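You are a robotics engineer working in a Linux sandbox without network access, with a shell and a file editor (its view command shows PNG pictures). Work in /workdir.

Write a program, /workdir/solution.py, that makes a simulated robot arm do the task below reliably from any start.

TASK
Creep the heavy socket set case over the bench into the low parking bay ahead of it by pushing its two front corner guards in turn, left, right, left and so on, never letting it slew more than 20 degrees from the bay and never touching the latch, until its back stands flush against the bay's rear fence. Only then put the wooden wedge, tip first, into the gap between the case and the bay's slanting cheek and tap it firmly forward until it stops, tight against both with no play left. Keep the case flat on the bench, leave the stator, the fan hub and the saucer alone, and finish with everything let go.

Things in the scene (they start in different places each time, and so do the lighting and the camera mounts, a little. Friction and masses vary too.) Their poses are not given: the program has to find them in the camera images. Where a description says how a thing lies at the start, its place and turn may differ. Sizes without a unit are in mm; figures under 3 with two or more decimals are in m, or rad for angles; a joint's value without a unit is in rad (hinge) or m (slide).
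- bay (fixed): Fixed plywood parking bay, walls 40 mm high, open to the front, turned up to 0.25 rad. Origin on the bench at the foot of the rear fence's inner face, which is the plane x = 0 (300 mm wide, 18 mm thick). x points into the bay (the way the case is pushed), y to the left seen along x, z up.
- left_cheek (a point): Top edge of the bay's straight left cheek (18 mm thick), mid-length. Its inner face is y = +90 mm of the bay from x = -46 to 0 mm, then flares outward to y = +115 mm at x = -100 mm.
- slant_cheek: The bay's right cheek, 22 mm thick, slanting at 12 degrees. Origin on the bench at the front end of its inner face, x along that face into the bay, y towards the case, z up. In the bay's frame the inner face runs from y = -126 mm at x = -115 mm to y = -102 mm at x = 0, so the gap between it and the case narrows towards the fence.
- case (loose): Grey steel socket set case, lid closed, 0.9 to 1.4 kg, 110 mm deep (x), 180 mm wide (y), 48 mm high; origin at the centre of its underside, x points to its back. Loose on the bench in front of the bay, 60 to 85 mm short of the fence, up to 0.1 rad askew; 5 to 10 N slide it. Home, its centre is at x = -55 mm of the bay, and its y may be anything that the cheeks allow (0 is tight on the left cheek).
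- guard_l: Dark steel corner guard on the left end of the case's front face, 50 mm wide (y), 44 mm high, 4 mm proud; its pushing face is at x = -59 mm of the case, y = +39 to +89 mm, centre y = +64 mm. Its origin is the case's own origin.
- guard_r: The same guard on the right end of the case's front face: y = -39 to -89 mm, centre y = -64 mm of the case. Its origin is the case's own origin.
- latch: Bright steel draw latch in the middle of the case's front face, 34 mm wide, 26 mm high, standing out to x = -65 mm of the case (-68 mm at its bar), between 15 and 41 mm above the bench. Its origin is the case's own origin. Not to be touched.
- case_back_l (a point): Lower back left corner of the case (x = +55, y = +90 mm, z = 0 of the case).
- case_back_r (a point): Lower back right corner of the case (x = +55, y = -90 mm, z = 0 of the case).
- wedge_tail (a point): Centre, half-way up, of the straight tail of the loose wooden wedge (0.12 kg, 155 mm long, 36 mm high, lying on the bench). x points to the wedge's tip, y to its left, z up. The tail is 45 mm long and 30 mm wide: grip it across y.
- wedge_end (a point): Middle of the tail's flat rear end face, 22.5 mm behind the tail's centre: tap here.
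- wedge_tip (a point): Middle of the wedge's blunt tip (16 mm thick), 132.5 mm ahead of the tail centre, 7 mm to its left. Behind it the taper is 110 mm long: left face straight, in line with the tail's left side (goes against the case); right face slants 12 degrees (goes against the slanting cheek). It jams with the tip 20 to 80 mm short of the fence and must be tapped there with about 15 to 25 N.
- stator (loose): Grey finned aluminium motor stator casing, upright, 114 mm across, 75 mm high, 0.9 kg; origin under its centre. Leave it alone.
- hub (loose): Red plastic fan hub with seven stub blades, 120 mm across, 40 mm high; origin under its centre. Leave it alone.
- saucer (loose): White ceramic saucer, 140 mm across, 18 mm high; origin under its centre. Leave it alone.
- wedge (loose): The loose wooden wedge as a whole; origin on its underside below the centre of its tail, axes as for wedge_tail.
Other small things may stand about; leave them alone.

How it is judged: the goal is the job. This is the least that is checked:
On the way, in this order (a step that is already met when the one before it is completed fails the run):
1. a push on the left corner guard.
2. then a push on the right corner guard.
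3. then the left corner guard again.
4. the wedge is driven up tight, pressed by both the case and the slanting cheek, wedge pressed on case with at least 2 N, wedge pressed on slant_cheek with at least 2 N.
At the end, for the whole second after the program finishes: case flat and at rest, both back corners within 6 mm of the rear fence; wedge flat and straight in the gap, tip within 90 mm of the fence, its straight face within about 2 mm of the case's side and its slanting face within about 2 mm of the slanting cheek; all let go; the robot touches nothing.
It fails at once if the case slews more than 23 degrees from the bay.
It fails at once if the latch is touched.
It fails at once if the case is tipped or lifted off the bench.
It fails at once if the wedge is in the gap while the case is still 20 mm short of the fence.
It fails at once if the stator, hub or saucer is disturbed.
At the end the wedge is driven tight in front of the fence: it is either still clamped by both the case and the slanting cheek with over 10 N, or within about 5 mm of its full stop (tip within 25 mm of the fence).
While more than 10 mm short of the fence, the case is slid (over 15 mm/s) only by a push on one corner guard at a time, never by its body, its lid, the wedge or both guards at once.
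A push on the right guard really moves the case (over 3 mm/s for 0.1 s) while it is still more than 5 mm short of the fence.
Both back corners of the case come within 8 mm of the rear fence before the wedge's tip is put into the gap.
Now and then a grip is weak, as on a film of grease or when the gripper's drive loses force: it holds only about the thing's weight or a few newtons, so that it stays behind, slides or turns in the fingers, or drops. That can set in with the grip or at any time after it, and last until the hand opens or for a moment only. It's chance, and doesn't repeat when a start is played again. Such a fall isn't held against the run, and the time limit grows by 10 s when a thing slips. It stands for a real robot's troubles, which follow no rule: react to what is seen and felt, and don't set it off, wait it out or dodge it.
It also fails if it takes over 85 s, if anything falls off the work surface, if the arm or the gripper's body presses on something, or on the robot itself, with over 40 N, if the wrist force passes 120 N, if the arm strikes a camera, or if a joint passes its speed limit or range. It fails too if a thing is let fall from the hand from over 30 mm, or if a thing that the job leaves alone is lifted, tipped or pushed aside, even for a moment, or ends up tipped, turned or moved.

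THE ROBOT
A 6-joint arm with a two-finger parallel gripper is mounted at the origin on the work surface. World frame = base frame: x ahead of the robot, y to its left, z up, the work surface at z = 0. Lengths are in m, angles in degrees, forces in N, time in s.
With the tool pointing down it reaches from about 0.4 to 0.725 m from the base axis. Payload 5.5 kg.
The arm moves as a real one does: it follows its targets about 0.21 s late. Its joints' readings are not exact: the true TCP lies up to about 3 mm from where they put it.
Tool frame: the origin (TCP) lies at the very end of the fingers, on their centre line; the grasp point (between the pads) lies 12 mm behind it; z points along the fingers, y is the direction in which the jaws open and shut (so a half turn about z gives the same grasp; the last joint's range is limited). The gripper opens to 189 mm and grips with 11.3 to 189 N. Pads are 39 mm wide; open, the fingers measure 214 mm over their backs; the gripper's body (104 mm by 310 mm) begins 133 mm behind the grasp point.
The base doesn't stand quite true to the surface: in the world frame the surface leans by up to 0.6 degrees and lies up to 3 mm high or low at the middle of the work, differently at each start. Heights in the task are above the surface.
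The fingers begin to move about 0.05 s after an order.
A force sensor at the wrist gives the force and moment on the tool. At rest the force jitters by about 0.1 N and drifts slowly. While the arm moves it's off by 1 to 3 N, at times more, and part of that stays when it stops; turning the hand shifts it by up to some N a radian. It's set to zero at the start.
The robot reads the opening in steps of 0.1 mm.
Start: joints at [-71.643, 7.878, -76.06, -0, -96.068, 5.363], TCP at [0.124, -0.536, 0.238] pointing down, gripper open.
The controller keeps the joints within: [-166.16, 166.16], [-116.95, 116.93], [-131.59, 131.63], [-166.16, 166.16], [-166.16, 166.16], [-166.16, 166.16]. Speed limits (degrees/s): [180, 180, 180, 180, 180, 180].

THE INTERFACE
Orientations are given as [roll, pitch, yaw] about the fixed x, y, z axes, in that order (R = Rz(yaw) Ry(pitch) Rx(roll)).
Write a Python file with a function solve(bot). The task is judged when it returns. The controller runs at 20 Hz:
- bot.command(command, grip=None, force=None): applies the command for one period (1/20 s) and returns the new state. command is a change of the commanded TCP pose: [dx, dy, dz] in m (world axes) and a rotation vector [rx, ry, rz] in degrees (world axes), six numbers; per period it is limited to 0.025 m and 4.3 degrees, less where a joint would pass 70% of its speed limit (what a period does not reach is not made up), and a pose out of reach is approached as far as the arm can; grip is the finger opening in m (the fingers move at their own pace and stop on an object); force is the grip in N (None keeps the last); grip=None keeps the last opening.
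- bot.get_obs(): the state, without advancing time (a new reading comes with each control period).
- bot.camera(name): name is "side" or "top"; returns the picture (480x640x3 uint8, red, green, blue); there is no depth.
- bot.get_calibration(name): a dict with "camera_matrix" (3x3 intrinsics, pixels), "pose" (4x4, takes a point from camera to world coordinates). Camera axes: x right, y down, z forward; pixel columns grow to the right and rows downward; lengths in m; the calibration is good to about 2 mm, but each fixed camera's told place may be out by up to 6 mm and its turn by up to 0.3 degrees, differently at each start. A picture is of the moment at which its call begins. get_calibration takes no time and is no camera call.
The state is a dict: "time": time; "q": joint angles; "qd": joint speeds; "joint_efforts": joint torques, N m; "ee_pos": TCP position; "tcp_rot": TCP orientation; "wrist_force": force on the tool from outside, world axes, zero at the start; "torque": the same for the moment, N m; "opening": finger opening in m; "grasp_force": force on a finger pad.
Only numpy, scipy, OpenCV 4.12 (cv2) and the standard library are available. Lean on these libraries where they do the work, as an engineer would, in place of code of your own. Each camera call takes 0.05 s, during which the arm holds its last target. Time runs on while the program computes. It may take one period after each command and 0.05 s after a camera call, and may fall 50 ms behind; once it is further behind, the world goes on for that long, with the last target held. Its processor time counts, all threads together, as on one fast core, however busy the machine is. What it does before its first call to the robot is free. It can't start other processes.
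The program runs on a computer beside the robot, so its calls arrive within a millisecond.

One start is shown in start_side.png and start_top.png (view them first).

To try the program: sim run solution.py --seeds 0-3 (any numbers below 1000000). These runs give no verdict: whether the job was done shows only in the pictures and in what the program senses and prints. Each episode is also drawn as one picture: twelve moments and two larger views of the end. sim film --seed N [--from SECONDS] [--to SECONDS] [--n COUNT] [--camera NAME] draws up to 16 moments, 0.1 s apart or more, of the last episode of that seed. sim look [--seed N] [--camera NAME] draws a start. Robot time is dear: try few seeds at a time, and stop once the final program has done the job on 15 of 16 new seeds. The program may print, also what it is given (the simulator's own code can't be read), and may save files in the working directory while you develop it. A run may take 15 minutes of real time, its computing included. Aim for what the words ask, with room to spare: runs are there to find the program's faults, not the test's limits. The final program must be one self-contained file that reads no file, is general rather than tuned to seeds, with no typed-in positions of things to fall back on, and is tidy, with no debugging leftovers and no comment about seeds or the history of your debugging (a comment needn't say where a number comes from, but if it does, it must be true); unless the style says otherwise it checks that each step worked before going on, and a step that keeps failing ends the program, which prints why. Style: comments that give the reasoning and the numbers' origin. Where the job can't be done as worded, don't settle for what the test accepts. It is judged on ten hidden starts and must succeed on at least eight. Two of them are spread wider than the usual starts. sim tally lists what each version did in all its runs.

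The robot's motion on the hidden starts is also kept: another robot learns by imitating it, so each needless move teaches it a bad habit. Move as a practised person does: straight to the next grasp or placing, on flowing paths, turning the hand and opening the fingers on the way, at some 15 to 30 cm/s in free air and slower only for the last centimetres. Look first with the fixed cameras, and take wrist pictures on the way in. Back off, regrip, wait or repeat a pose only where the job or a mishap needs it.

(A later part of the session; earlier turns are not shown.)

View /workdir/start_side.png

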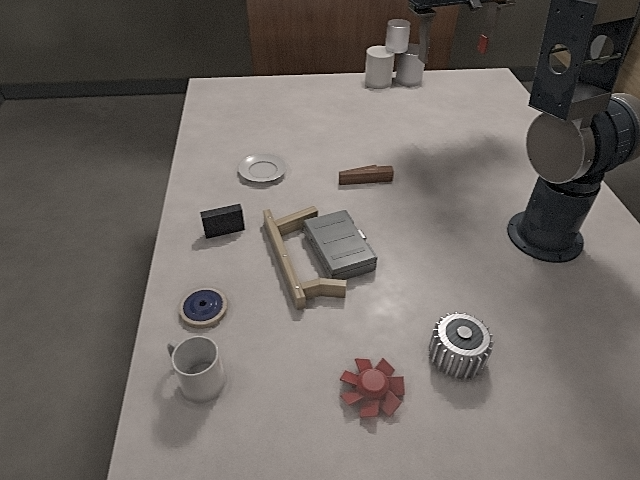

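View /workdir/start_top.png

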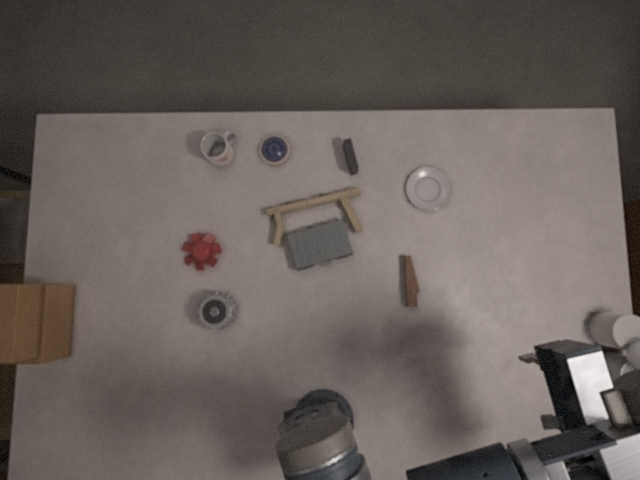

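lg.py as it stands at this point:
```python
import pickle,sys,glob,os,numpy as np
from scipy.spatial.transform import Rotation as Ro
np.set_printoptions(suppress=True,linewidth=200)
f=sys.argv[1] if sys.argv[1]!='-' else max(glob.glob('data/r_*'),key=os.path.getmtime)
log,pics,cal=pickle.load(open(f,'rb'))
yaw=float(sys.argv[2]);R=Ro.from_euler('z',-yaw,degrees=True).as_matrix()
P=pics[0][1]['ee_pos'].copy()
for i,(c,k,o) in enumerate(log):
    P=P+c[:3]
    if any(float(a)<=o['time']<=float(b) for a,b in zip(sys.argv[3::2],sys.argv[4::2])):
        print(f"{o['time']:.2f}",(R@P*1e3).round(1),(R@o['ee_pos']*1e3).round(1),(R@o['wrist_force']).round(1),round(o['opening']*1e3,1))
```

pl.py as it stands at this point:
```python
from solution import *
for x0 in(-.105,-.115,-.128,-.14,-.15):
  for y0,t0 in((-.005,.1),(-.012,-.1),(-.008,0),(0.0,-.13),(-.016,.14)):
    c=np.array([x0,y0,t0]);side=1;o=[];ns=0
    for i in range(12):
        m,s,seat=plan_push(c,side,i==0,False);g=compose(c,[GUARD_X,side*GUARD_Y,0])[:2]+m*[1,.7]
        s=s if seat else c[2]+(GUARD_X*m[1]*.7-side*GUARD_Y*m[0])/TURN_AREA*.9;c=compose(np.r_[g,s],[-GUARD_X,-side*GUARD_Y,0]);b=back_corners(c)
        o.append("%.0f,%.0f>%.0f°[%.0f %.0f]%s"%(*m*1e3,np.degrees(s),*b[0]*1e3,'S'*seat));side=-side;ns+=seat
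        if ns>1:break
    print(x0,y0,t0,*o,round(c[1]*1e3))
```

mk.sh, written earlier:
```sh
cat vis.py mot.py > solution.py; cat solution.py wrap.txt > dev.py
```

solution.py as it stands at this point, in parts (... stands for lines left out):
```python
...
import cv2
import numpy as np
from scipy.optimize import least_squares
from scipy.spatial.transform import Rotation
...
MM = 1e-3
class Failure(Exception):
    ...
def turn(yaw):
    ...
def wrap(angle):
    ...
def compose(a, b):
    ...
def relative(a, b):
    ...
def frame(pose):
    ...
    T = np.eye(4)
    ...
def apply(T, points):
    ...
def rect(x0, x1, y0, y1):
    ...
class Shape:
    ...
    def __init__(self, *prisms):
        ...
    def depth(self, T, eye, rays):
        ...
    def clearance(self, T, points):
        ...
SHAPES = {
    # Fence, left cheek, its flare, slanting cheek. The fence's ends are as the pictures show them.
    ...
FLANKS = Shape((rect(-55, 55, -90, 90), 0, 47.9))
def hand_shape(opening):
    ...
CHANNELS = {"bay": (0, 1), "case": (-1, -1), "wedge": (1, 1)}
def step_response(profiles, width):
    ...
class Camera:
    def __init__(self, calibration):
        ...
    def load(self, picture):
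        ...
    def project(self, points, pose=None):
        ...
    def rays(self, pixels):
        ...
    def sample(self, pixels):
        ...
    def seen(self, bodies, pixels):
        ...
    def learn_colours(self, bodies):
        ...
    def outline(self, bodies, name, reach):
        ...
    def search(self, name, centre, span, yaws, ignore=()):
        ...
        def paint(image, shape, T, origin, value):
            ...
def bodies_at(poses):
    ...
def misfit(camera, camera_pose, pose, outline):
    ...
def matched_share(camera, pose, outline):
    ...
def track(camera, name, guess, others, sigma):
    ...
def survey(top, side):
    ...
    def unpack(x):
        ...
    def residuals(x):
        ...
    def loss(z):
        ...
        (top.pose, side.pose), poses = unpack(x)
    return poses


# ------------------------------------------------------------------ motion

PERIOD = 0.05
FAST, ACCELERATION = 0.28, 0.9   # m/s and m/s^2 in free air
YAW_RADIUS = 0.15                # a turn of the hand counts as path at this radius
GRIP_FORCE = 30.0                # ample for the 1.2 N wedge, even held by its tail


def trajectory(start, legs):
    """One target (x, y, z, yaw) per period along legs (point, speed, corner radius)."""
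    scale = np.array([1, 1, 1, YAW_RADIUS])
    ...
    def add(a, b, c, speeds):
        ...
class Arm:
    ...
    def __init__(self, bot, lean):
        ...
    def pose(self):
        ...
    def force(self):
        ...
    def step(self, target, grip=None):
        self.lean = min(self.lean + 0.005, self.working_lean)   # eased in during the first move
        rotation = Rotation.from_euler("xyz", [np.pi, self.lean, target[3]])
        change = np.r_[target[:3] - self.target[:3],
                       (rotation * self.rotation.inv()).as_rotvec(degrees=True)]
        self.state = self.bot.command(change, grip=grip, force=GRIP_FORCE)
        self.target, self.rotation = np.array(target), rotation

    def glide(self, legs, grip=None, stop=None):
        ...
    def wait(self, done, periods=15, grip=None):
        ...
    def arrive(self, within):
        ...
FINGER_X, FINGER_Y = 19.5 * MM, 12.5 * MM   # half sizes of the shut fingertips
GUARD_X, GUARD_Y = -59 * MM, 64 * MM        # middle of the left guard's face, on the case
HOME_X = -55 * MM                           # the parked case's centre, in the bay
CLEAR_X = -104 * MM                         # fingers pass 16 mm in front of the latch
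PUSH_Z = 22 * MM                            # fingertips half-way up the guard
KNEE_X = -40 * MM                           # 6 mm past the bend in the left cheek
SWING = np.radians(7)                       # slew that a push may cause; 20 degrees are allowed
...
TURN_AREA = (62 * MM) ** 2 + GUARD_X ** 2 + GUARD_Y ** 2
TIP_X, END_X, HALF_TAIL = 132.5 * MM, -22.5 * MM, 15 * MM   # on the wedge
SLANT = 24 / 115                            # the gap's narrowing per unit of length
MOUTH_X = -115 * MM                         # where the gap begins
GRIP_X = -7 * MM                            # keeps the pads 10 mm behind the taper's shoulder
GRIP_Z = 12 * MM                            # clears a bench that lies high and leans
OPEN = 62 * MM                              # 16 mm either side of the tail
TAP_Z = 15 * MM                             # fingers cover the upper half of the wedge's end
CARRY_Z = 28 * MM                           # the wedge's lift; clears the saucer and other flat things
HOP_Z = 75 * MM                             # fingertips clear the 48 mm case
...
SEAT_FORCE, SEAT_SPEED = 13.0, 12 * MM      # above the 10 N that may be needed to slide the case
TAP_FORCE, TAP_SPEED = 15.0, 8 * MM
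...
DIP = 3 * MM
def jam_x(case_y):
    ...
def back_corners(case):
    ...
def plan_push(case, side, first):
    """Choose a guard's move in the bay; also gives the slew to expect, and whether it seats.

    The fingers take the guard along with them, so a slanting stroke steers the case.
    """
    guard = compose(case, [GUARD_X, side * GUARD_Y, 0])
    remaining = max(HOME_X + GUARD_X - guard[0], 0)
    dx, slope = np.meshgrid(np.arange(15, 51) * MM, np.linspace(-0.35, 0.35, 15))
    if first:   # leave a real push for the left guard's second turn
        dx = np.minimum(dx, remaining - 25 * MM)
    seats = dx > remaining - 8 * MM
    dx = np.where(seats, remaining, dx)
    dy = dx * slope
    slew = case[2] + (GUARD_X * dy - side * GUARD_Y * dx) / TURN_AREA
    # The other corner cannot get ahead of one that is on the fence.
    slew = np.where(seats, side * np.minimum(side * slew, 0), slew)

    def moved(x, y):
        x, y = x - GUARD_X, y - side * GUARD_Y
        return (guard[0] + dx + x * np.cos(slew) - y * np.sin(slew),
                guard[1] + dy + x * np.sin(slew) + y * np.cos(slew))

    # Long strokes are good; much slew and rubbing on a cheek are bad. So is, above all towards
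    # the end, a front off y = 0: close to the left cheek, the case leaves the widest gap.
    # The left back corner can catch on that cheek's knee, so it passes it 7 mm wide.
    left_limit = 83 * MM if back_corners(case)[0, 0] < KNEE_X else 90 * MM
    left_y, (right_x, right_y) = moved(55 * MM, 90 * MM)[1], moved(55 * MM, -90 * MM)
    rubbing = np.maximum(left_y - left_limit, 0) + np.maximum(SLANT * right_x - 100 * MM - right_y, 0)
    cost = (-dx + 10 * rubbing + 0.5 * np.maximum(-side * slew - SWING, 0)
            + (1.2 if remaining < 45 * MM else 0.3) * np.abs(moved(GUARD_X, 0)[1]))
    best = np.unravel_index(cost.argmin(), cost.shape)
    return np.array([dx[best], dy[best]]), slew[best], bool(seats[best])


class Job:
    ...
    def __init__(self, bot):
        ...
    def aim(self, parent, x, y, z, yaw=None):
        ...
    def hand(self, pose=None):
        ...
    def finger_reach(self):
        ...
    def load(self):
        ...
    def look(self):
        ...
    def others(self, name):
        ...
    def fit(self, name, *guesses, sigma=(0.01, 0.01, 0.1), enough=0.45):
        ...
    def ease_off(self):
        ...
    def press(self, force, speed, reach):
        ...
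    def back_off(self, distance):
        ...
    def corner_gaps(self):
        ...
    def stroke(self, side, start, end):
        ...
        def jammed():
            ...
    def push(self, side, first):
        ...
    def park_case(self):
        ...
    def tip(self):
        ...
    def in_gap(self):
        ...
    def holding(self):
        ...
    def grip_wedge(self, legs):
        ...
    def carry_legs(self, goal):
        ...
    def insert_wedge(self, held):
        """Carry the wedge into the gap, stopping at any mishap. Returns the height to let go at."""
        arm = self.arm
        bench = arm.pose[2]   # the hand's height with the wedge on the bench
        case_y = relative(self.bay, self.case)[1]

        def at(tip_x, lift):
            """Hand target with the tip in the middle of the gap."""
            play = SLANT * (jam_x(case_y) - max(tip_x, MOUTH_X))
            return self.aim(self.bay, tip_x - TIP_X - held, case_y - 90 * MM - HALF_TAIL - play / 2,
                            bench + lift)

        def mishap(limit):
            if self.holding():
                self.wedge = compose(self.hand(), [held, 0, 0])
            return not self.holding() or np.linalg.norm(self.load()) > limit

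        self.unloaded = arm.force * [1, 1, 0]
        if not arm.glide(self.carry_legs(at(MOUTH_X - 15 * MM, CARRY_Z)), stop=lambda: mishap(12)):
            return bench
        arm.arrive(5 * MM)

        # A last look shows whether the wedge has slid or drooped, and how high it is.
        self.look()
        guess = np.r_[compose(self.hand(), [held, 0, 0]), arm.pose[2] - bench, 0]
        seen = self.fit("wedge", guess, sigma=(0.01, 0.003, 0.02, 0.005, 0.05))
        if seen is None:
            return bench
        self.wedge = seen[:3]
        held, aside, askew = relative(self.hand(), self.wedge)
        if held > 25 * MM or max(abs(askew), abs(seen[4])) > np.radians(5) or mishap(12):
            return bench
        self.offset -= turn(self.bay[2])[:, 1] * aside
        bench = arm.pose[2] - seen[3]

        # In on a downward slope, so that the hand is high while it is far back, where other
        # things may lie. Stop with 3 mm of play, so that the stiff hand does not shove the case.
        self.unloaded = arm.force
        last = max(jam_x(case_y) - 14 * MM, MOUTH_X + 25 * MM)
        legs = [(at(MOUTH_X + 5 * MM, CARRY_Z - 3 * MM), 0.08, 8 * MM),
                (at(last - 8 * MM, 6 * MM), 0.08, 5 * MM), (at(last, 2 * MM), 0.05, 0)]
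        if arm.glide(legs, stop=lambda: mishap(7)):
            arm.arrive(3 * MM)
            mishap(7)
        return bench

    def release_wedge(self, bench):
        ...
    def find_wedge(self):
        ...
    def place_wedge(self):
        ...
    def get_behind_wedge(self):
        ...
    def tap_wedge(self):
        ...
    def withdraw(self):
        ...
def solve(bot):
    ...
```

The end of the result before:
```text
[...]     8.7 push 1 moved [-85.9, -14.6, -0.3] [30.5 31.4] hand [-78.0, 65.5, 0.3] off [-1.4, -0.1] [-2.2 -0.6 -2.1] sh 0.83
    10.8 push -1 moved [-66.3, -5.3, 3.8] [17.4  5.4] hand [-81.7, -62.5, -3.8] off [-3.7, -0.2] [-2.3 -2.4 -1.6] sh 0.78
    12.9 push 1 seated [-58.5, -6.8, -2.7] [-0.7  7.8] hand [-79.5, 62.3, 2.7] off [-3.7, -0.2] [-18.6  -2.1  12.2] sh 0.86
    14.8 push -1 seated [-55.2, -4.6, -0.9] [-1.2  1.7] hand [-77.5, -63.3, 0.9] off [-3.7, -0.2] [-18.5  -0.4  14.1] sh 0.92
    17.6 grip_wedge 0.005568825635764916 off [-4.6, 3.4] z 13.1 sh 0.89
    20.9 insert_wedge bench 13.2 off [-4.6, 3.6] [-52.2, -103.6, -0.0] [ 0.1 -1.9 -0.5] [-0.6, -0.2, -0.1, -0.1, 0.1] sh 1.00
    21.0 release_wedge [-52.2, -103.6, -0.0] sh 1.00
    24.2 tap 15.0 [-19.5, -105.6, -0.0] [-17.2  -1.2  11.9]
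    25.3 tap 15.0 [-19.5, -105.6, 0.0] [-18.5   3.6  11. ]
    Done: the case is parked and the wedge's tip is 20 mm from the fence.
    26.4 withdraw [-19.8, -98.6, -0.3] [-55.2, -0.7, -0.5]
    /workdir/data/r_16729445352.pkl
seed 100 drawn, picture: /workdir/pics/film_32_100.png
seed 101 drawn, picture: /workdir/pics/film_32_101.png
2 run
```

```bash
cd /workdir; python3 lg.py data/r_16729476466.pkl -13 17.8 20.2; python3 - <<'E'
import pickle
from solution import *
log,pics,cal=pickle.load(open('data/r_16729476466.pkl','rb'))[:3]
top,side=Camera(cal['top']),Camera(cal['side']);top.load(pics[0][2]);side.load(pics[1][2]);P=survey(top,side)
c=side.project(np.r_[compose(P['bay'],[-.13,-.09,0])[:2],0.02]).astype(int);x0,y0=c-[65,50];k=7
out=[cv2.resize(p[y0:y0+100,x0:x0+130,::-1],None,fx=k,fy=k,interpolation=cv2.INTER_CUBIC) for n,o,p in pics[-4:]]
cv2.imwrite('pics/z.png',np.vstack([np.hstack(out[:2]),np.hstack(out[2:])]))
print([ (round(o['time'],1),o['ee_pos'].round(4)) for n,o,p in pics[-4:]], [round(o['grasp_force']) for c,k,o in log if 16<o['time']<19.3])
E
sim film --seed 100 --from 18.2 --to 19.6 --n 8
```

View /workdir/pics/z.png

```text
17.80 [373.  -13.2  41. ] [379.1 -48.1  44.9] [0.3 2.3 0.2] 30.2
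17.85 [373.  -6.  41.] [378.8 -39.3  44.9] [-0.2  1.1 -0.2] 30.2
17.90 [373.   -0.6  41. ] [378.6 -31.   44.8] [-0.2  1.  -1. ] 30.2
17.95 [373.    2.6  41. ] [378.4 -23.2  44.8] [ 0.1  0.9 -0.4] 30.2
18.00 [373.    3.7  41. ] [378.3 -16.1  44.8] [-0.5  2.7 -0.9] 30.2
18.05 [373.    3.7  41. ] [378.1 -10.2  44.8] [0.2 3.  0.1] 30.2
18.10 [373.    3.7  41. ] [377.7  -5.7  44.6] [ 0.8  2.7 -0.5] 30.2
18.15 [373.    3.7  41. ] [376.9  -2.4  44. ] [ 0.6  2.2 -1.3] 30.2
18.20 [373.    3.7  41. ] [376.   -0.3  43.5] [ 0.   1.6 -1.1] 30.2
18.25 [373.    3.7  41. ] [375.3   1.1  43. ] [ 0.1  1.3 -1.1] 30.2
18.35 [374.1   3.7  40.8] [374.4   2.2  42.3] [ 0.4  0.2 -1.1] 30.2
18.40 [377.3   3.8  40.3] [374.1   2.6  42.2] [-0.1  0.5 -1.3] 30.2
18.45 [381.2   3.9  39.7] [374.2   2.8  42.2] [-0.8  0.5 -0.7] 30.2
18.50 [385.1   4.   39. ] [373.6   2.8  41.4] [1.1 0.3 0.6] 30.2
18.55 [389.    4.2  38.2] [372.3   2.6  39.3] [-2.9 -0.  -2.7] 30.2
18.60 [392.7   4.4  36.9] [373.3   2.8  38. ] [-2.5 -0.1 -1.8] 30.2
18.65 [396.3   4.7  35.3] [376.9   3.3  37.5] [-0.3  0.4 -1.2] 30.2
18.70 [399.7   5.   33.3] [381.3   3.9  37.1] [ 0.2  0.4 -0.6] 30.2
18.75 [403.1   5.4  31.2] [385.7   4.6  36.5] [0.1 1.2 0. ] 30.2
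18.80 [406.4   5.7  29.2] [388.7   4.9  35.4] [-27.9   1.9   6. ] 30.1
18.85 [406.4   5.7  28.2] [388.9   4.7  33.1] [-28.7   1.9   5.4] 30.0
18.90 [406.4   5.7  26.3] [392.9   5.1  31.5] [-41.3  -0.6   6.2] 29.9
18.95 [406.4   5.7  24.4] [393.7   5.   29.6] [-27.2   0.5   5.1] 29.9
19.00 [406.4   5.7  22.5] [394.9   5.1  27.7] [-8.2 -0.8 -7.8] 29.9
19.05 [406.4   5.7  20.6] [400.4   5.7  26.8] [ 3.7 -2.1  0.1] 29.9
19.10 [406.4   5.7  18.8] [403.2   6.   25.7] [ 1.3 -2.8  0.1] 29.9
19.15 [406.4   5.7  16.9] [404.3   6.   24.4] [-0.5 -2.4 -0.7] 29.9
19.20 [406.4   5.7  15.9] [405.6   6.   23.3] [-0.4 -2.  -1.2] 29.9
19.25 [406.4   5.7  15.9] [407.    6.1  22.3] [-0.1 -2.  -1.1] 29.9
19.30 [406.4   5.7  15.9] [408.4   6.2  21.6] [ 0.4  0.5 -0. ] 36.4
19.35 [406.4   5.7  15.9] [409.4   6.3  21. ] [ 0.6  0.9 -0.1] 45.1
19.40 [406.4   5.7  16.9] [410.    6.2  20.6] [0.4 0.5 0. ] 48.2
19.45 [406.4   5.7  19.9] [410.4   6.2  20.4] [ 0.6  0.5 -0.2] 49.4
19.50 [406.4   5.7  24.9] [410.4   6.1  20.3] [0.7 0.6 0. ] 49.8
19.55 [406.4   5.7  31.9] [410.4   6.1  20.3] [0.3 0.6 0.1] 49.9
19.60 [406.4   5.7  40.7] [409.2   5.9  20.5] [ 2.2  1.2 -2. ] 50.0
19.65 [406.4   5.7  50.2] [405.8   5.4  21.5] [ 0.1  0.6 -4. ] 50.0
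19.70 [406.4   5.7  59. ] [402.8   4.9  25. ] [-1.9  0.3 -3.9] 50.0
19.75 [406.4   5.7  66. ] [402.5   4.8  31.3] [-0.5  0.5 -2.1] 50.0
19.80 [406.4   5.7  71. ] [403.2   4.9  39.1] [ 0.2 -0.   1.1] 50.0
19.85 [406.4   5.7  74. ] [403.8   5.   46.6] [0.5 0.2 1.6] 50.0
19.90 [406.4   5.7  75. ] [404.1   5.1  53.5] [-0.2  0.1  0.8] 50.0
19.95 [406.4   5.7  75. ] [404.5   5.1  59.6] [0.5 0.4 2.2] 56.0
20.00 [406.4   5.7  75. ] [405.1   5.2  64.5] [-0.2  0.3  2.4] 59.9
20.05 [406.4   5.7  75. ] [405.5   5.2  68. ] [0.5 1.1 2. ] 61.2
20.10 [406.4   5.7  75. ] [405.7   5.3  70.5] [0.1 0.7 1. ] 61.8
20.20 [405.4   5.8  75. ] [406.    5.3  73.1] [0.3 0.3 0.2] 62.0
[(16.2, array([ 0.3159, -0.3606,  0.013 ])), (18.2, array([ 0.3659, -0.0834,  0.043 ])), (20.1, array([ 0.3965, -0.0861,  0.0705])), (27.4, array([ 0.416 , -0.078 ,  0.0868]))] [0, 0, 0, 30, 30, 30, 30, 30, 30, 30, 30, 30, 30, 30, 30, 30, 30, 30, 30, 30, 30, 30, 30, 30, 30, 30, 30, 30, 30, 30, 30, 30, 30, 30, 30, 30, 30, 30, 30, 30, 30, 30, 30, 30, 30, 30, 30, 30, 30, 30, 30, 30, 30, 30, 30, 30, 30, 30, 30, 30, 30, 30, 30]
picture: /workdir/pics/part_0_100.png
```

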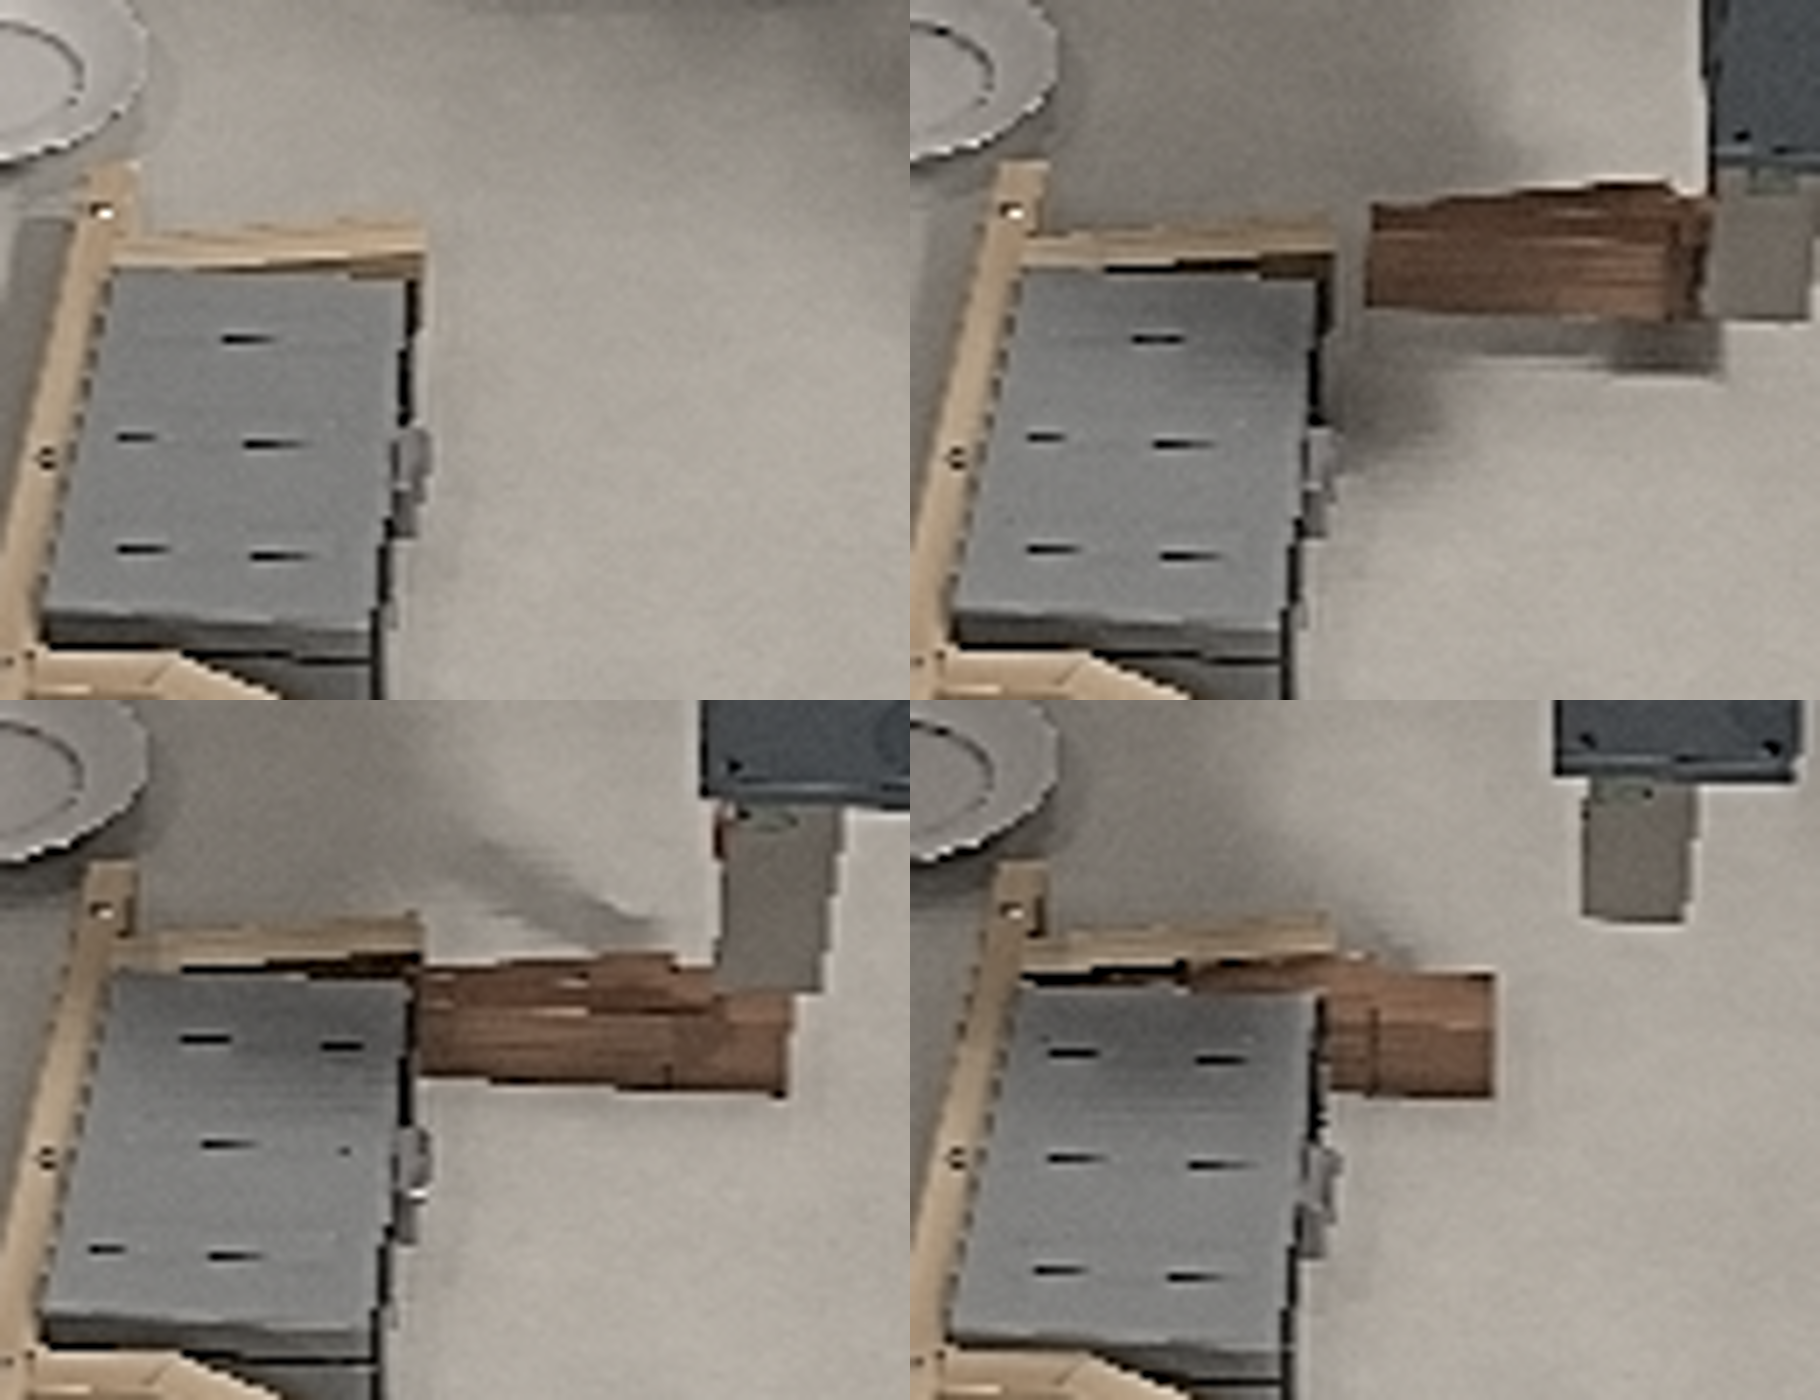

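```bash
cd /workdir; python3 - <<'E'
m=open('mot.py').read()
def rep(a,b):
    global m
    assert m.count(a)==1,a
    m=m.replace(a,b)
def between(a,b,new):
    global m
    i=m.index(a);j=m.index(b,i);m=m[:i]+new+m[j:]
rep("    dx, slope = np.meshgrid(np.arange(15, 51) * MM, np.linspace(-0.35, 0.35, 15))\n",
"""    # Left to itself a pushed guard swings outward at a slope of about 0.5; the fingers'
    # friction can hold it to the slopes tried here.
    dx, slope = np.meshgrid(np.arange(15, 51) * MM, side * np.linspace(-0.3, 0.75, 22))
""")
between("        self.unloaded = arm.force\n        last = max","        return bench\n\n    def release",'''        self.unloaded = arm.force
        last = max(jam_x(case_y) - 14 * MM, MOUTH_X + 28 * MM)
        inside = at(MOUTH_X, CARRY_Z - 5 * MM) + self.ahead * 10 * MM   # straight through the mouth
        legs = [(inside, 0.05, 6 * MM), (at(last - 8 * MM, 6 * MM), 0.08, 5 * MM), (at(last, 2 * MM), 0.05, 0)]
        if arm.glide(legs, stop=lambda: mishap(7)):
            arm.arrive(3 * MM)
            mishap(7)
        else:
            self.ease_off()
''')
rep("        case_y = relative(self.bay, self.case)[1]\n\n        def at","        # Against the left cheek, where its y is 0, the case is seen about 1 mm too far left.\n        case_y = min(relative(self.bay, self.case)[1] - 1 * MM, 0)\n\n        def at")
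between("        change = np.r_[target[:3]","    def glide",'''        # Kept under the controller's 25 mm a period, or `target` would lose track of it.
        move = target[:3] - self.target[:3]
        move *= min(1, 20 * MM / (np.linalg.norm(move) + 1e-9))
        change = np.r_[move, (rotation * self.rotation.inv()).as_rotvec(degrees=True)]
        self.state = self.bot.command(change, grip=grip, force=GRIP_FORCE)
        self.target, self.rotation = np.r_[self.target[:3] + move, target[3]], rotation

''')
rep("FAST, ACCELERATION = 0.28, 0.9   # m/s and m/s^2 in free air","FAST, ACCELERATION = 0.28, 0.9   # m/s and m/s^2 in free air")
rep("YAW_RADIUS = 0.15                # a turn of the hand counts as path at this radius","YAW_RADIUS = 0.2                 # a turn counts as path at this radius: under 4.3 degrees a period")
open('mot.py','w').write(m)
p=open('pl.py').read().replace("m*[1,.7]","m*[1,.9]").replace("m[1]*.7","m[1]*.9");open('pl.py','w').write(p)
E
sh mk.sh; python3 pl.py;  sim run dev.py --seeds 100-100; sim run dev.py --seeds 102-103
```

```text
seed 100: ran (24.48 s, 0.13 s of it while the program computed)
  peaks (forces smoothed over 0.04 s; joint_speed as a share of its limit): {'wrist_N': 32.51, 'joint_speed': 0.23}
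  printed:
    0.2 __init__ [655.6, -34.2, -13.0] [-115.0, -8.6, 5.0] [-248.1, -393.5, 6.4] lean 0.0
         plan [31.0, 6.2] -6.8 False
    4.5 push 1 moved [-96.4, -13.5, -7.3] [30.5 53.3] hand [-80.1, 60.1, 7.3] off [-1.9, 0.4] [-1.1  0.7 -1.7] sh 0.96
         plan [37.0, -7.4] 6.8 False
    6.8 push -1 moved [-74.2, -9.0, 5.5] [28.1 10.8] hand [-79.8, -60.5, -5.5] off [-2.0, 0.5] [-1.3 -0.2 -1.6] sh 1.00
         plan [25.1, 15.1] -7.0 True
    9.0 push 1 seated [-61.2, -5.6, -5.8] [-2.6 15.6] hand [-82.2, 60.2, 5.8] off [-2.0, 0.5] [-16.6  -4.9  12.6] sh 0.81
         plan [12.4, -1.2] -0.0 True
    11.0 push -1 seated [-55.4, -3.5, -0.8] [-0.8  1.7] hand [-78.2, -62.6, 0.9] off [-2.0, 0.5] [-21.7   7.4  16.3] sh 0.95
    14.0 grip_wedge 0.007368831350913407 off [-2.0, 9.1] z 13.0 sh 0.98
    17.7 insert_wedge bench 12.8 off [-1.9, 9.1] [-49.8, -102.8, -0.0] [-0.1 -4.2  0.7] [0.4, -0.2, 0.2, 0.1, 0.8] sh 1.00
    17.8 release_wedge [-49.8, -102.8, -0.0] sh 1.00
    20.9 tap 15.0 [-19.0, -106.5, 0.0] [-22.9  -1.5  23.4]
    22.0 tap 15.0 [-19.1, -106.5, 0.0] [-17.8  -1.9  10.5]
    Done: the case is parked and the wedge's tip is 19 mm from the fence.
    23.1 withdraw [-19.3, -98.4, 0.2] [-54.6, 0.6, -0.3]
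    /workdir/data/r_16844323610.pkl
seed 100 drawn, picture: /workdir/pics/film_33_100.png
1 run
seed 102: ran (25.31 s, 0.21 s of it while the program computed)
  peaks (forces smoothed over 0.04 s; joint_speed as a share of its limit): {'wrist_N': 35.21, 'joint_speed': 0.21}
  printed:
    0.3 __init__ [666.2, 156.8, -5.9] [-121.4, -11.7, 1.1] [-147.1, -434.3, 4.4] lean 0.0
         plan [23.0, 2.3] -7.0 False
    5.1 push 1 moved [-106.8, -17.2, -8.2] [39.5 65.1] hand [-80.3, 60.1, 8.2] off [-2.6, 0.3] [-1.6  1.  -1.8] sh 0.95
         plan [42.0, -4.2] 6.6 False
    7.4 push -1 moved [-78.8, -6.6, 5.2] [32.3 15.9] hand [-80.5, -62.9, -5.2] off [-3.4, 0.3] [-1.6 -0.5 -1.5] sh 0.39
         plan [29.4, 11.8] -7.7 True
    9.6 push 1 seated [-64.2, -8.8, -5.5] [ 0.9 18.1] hand [-79.1, 63.7, 5.5] off [-3.4, 0.3] [-18.9   0.5  10.1] sh 1.00
         plan [15.1, 2.3] -0.0 True
    11.6 push -1 seated [-55.1, -2.9, -0.9] [-1.3  1.6] hand [-78.5, -63.5, 1.0] off [-3.4, 0.3] [-21.8   6.3  13.5] sh 0.92
    14.7 grip_wedge 0.006405918532039687 off [-4.6, 0.8] z 13.1 sh 0.77
    18.6 insert_wedge bench 14.7 off [-4.6, 0.6] [-53.2, -103.7, -0.0] [ 0.5 -0.7 -0.2] [-0.0, 0.2, -0.1, -1.7, 0.3] sh 1.00
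    18.7 release_wedge [-53.2, -103.7, -0.0] sh 1.00
    21.8 tap 15.0 [-20.0, -105.3, 0.1] [-26.1   2.5  21.8]
    22.9 tap 15.0 [-20.0, -104.6, 0.2] [-19.2  10.5   8.9]
    Done: the case is parked and the wedge's tip is 19 mm from the fence.
    24.0 withdraw [-19.1, -98.8, 0.1] [-55.1, 0.6, -0.9]
    /workdir/data/r_16865674648.pkl
seed 103: ran (25.7 s, 0.15 s of it while the program computed)
  peaks (forces smoothed over 0.04 s; joint_speed as a share of its limit): {'wrist_N': 25.54, 'joint_speed': 0.2}
  printed:
    0.2 __init__ [613.3, -46.2, 10.1] [-116.6, -13.2, 2.0] [-205.6, -243.8, -12.4] lean 0.0
         plan [23.0, 5.8] -7.1 False
    4.2 push 1 moved [-103.3, -15.3, -6.3] [38.8 58.5] hand [-79.9, 61.1, 6.3] off [-0.5, -0.1] [-1.2  0.6 -1.4] sh 0.83
         plan [36.0, -3.6] 6.4 False
    6.5 push -1 moved [-78.4, -8.5, 2.4] [27.2 19.8] hand [-78.8, -64.7, -2.3] off [-0.3, -0.1] [-1.3  0.  -1. ] sh 0.84
         plan [17.0, 11.1] -6.4 False
    8.6 push 1 moved [-69.0, -6.5, -2.5] [10.1 18.1] hand [-78.9, 66.9, 2.5] off [-0.1, -0.0] [-1.1  0.7 -1.4] sh 0.92
         plan [16.8, -4.2] 4.1 True
    10.6 push -1 seated [-58.6, -5.3, -1.2] [1.8 5.4] hand [-76.2, -68.1, 1.2] off [-0.1, -0.0] [-18.    2.3  13.7] sh 0.97
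         plan [2.3, 1.7] -2.4 True
    12.4 push 1 seated [-52.4, -4.8, -0.1] [-2.7 -2.5] hand [-83.2, 65.9, 0.0] off [-0.1, -0.0] [-19.8  -4.   16.1] sh 0.87
    15.2 grip_wedge 0.007568763470004415 off [-2.5, -8.3] z 13.1 sh 0.98
    18.2 insert_wedge bench 12.9 off [-2.5, -8.1] [-63.9, -105.7, 0.0] [-1.3  1.5  0.2] [-0.3, -0.2, -0.2, 0.2, -1.0] sh 1.00
    18.4 release_wedge [-63.9, -105.7, 0.0] sh 1.00
    22.1 tap 15.0 [-17.4, -103.7, -0.0] [-22.1  -3.    9.9]
    23.2 tap 15.0 [-17.4, -103.9, -0.2] [-17.5 -10.3   6.3]
    Done: the case is parked and the wedge's tip is 17 mm from the fence.
    24.4 withdraw [-17.4, -98.6, -0.3] [-53.7, 1.1, -0.2]
    /workdir/data/r_16865726527.pkl
seed 102 drawn, picture: /workdir/pics/film_35_102.png
seed 103 drawn, picture: /workdir/pics/film_35_103.png
2 run
Traceback (most recent call last):
  File "/workdir/pl.py", line 6, in <module>
    m,s,seat=plan_push(c,side,i==0,False);g=compose(c,[GUARD_X,side*GUARD_Y,0])[:2]+m*[1,.9]
             ~~~~~~~~~^^^^^^^^^^^^^^^^^^^
TypeError: plan_push() takes 3 positional arguments but 4 were given
```

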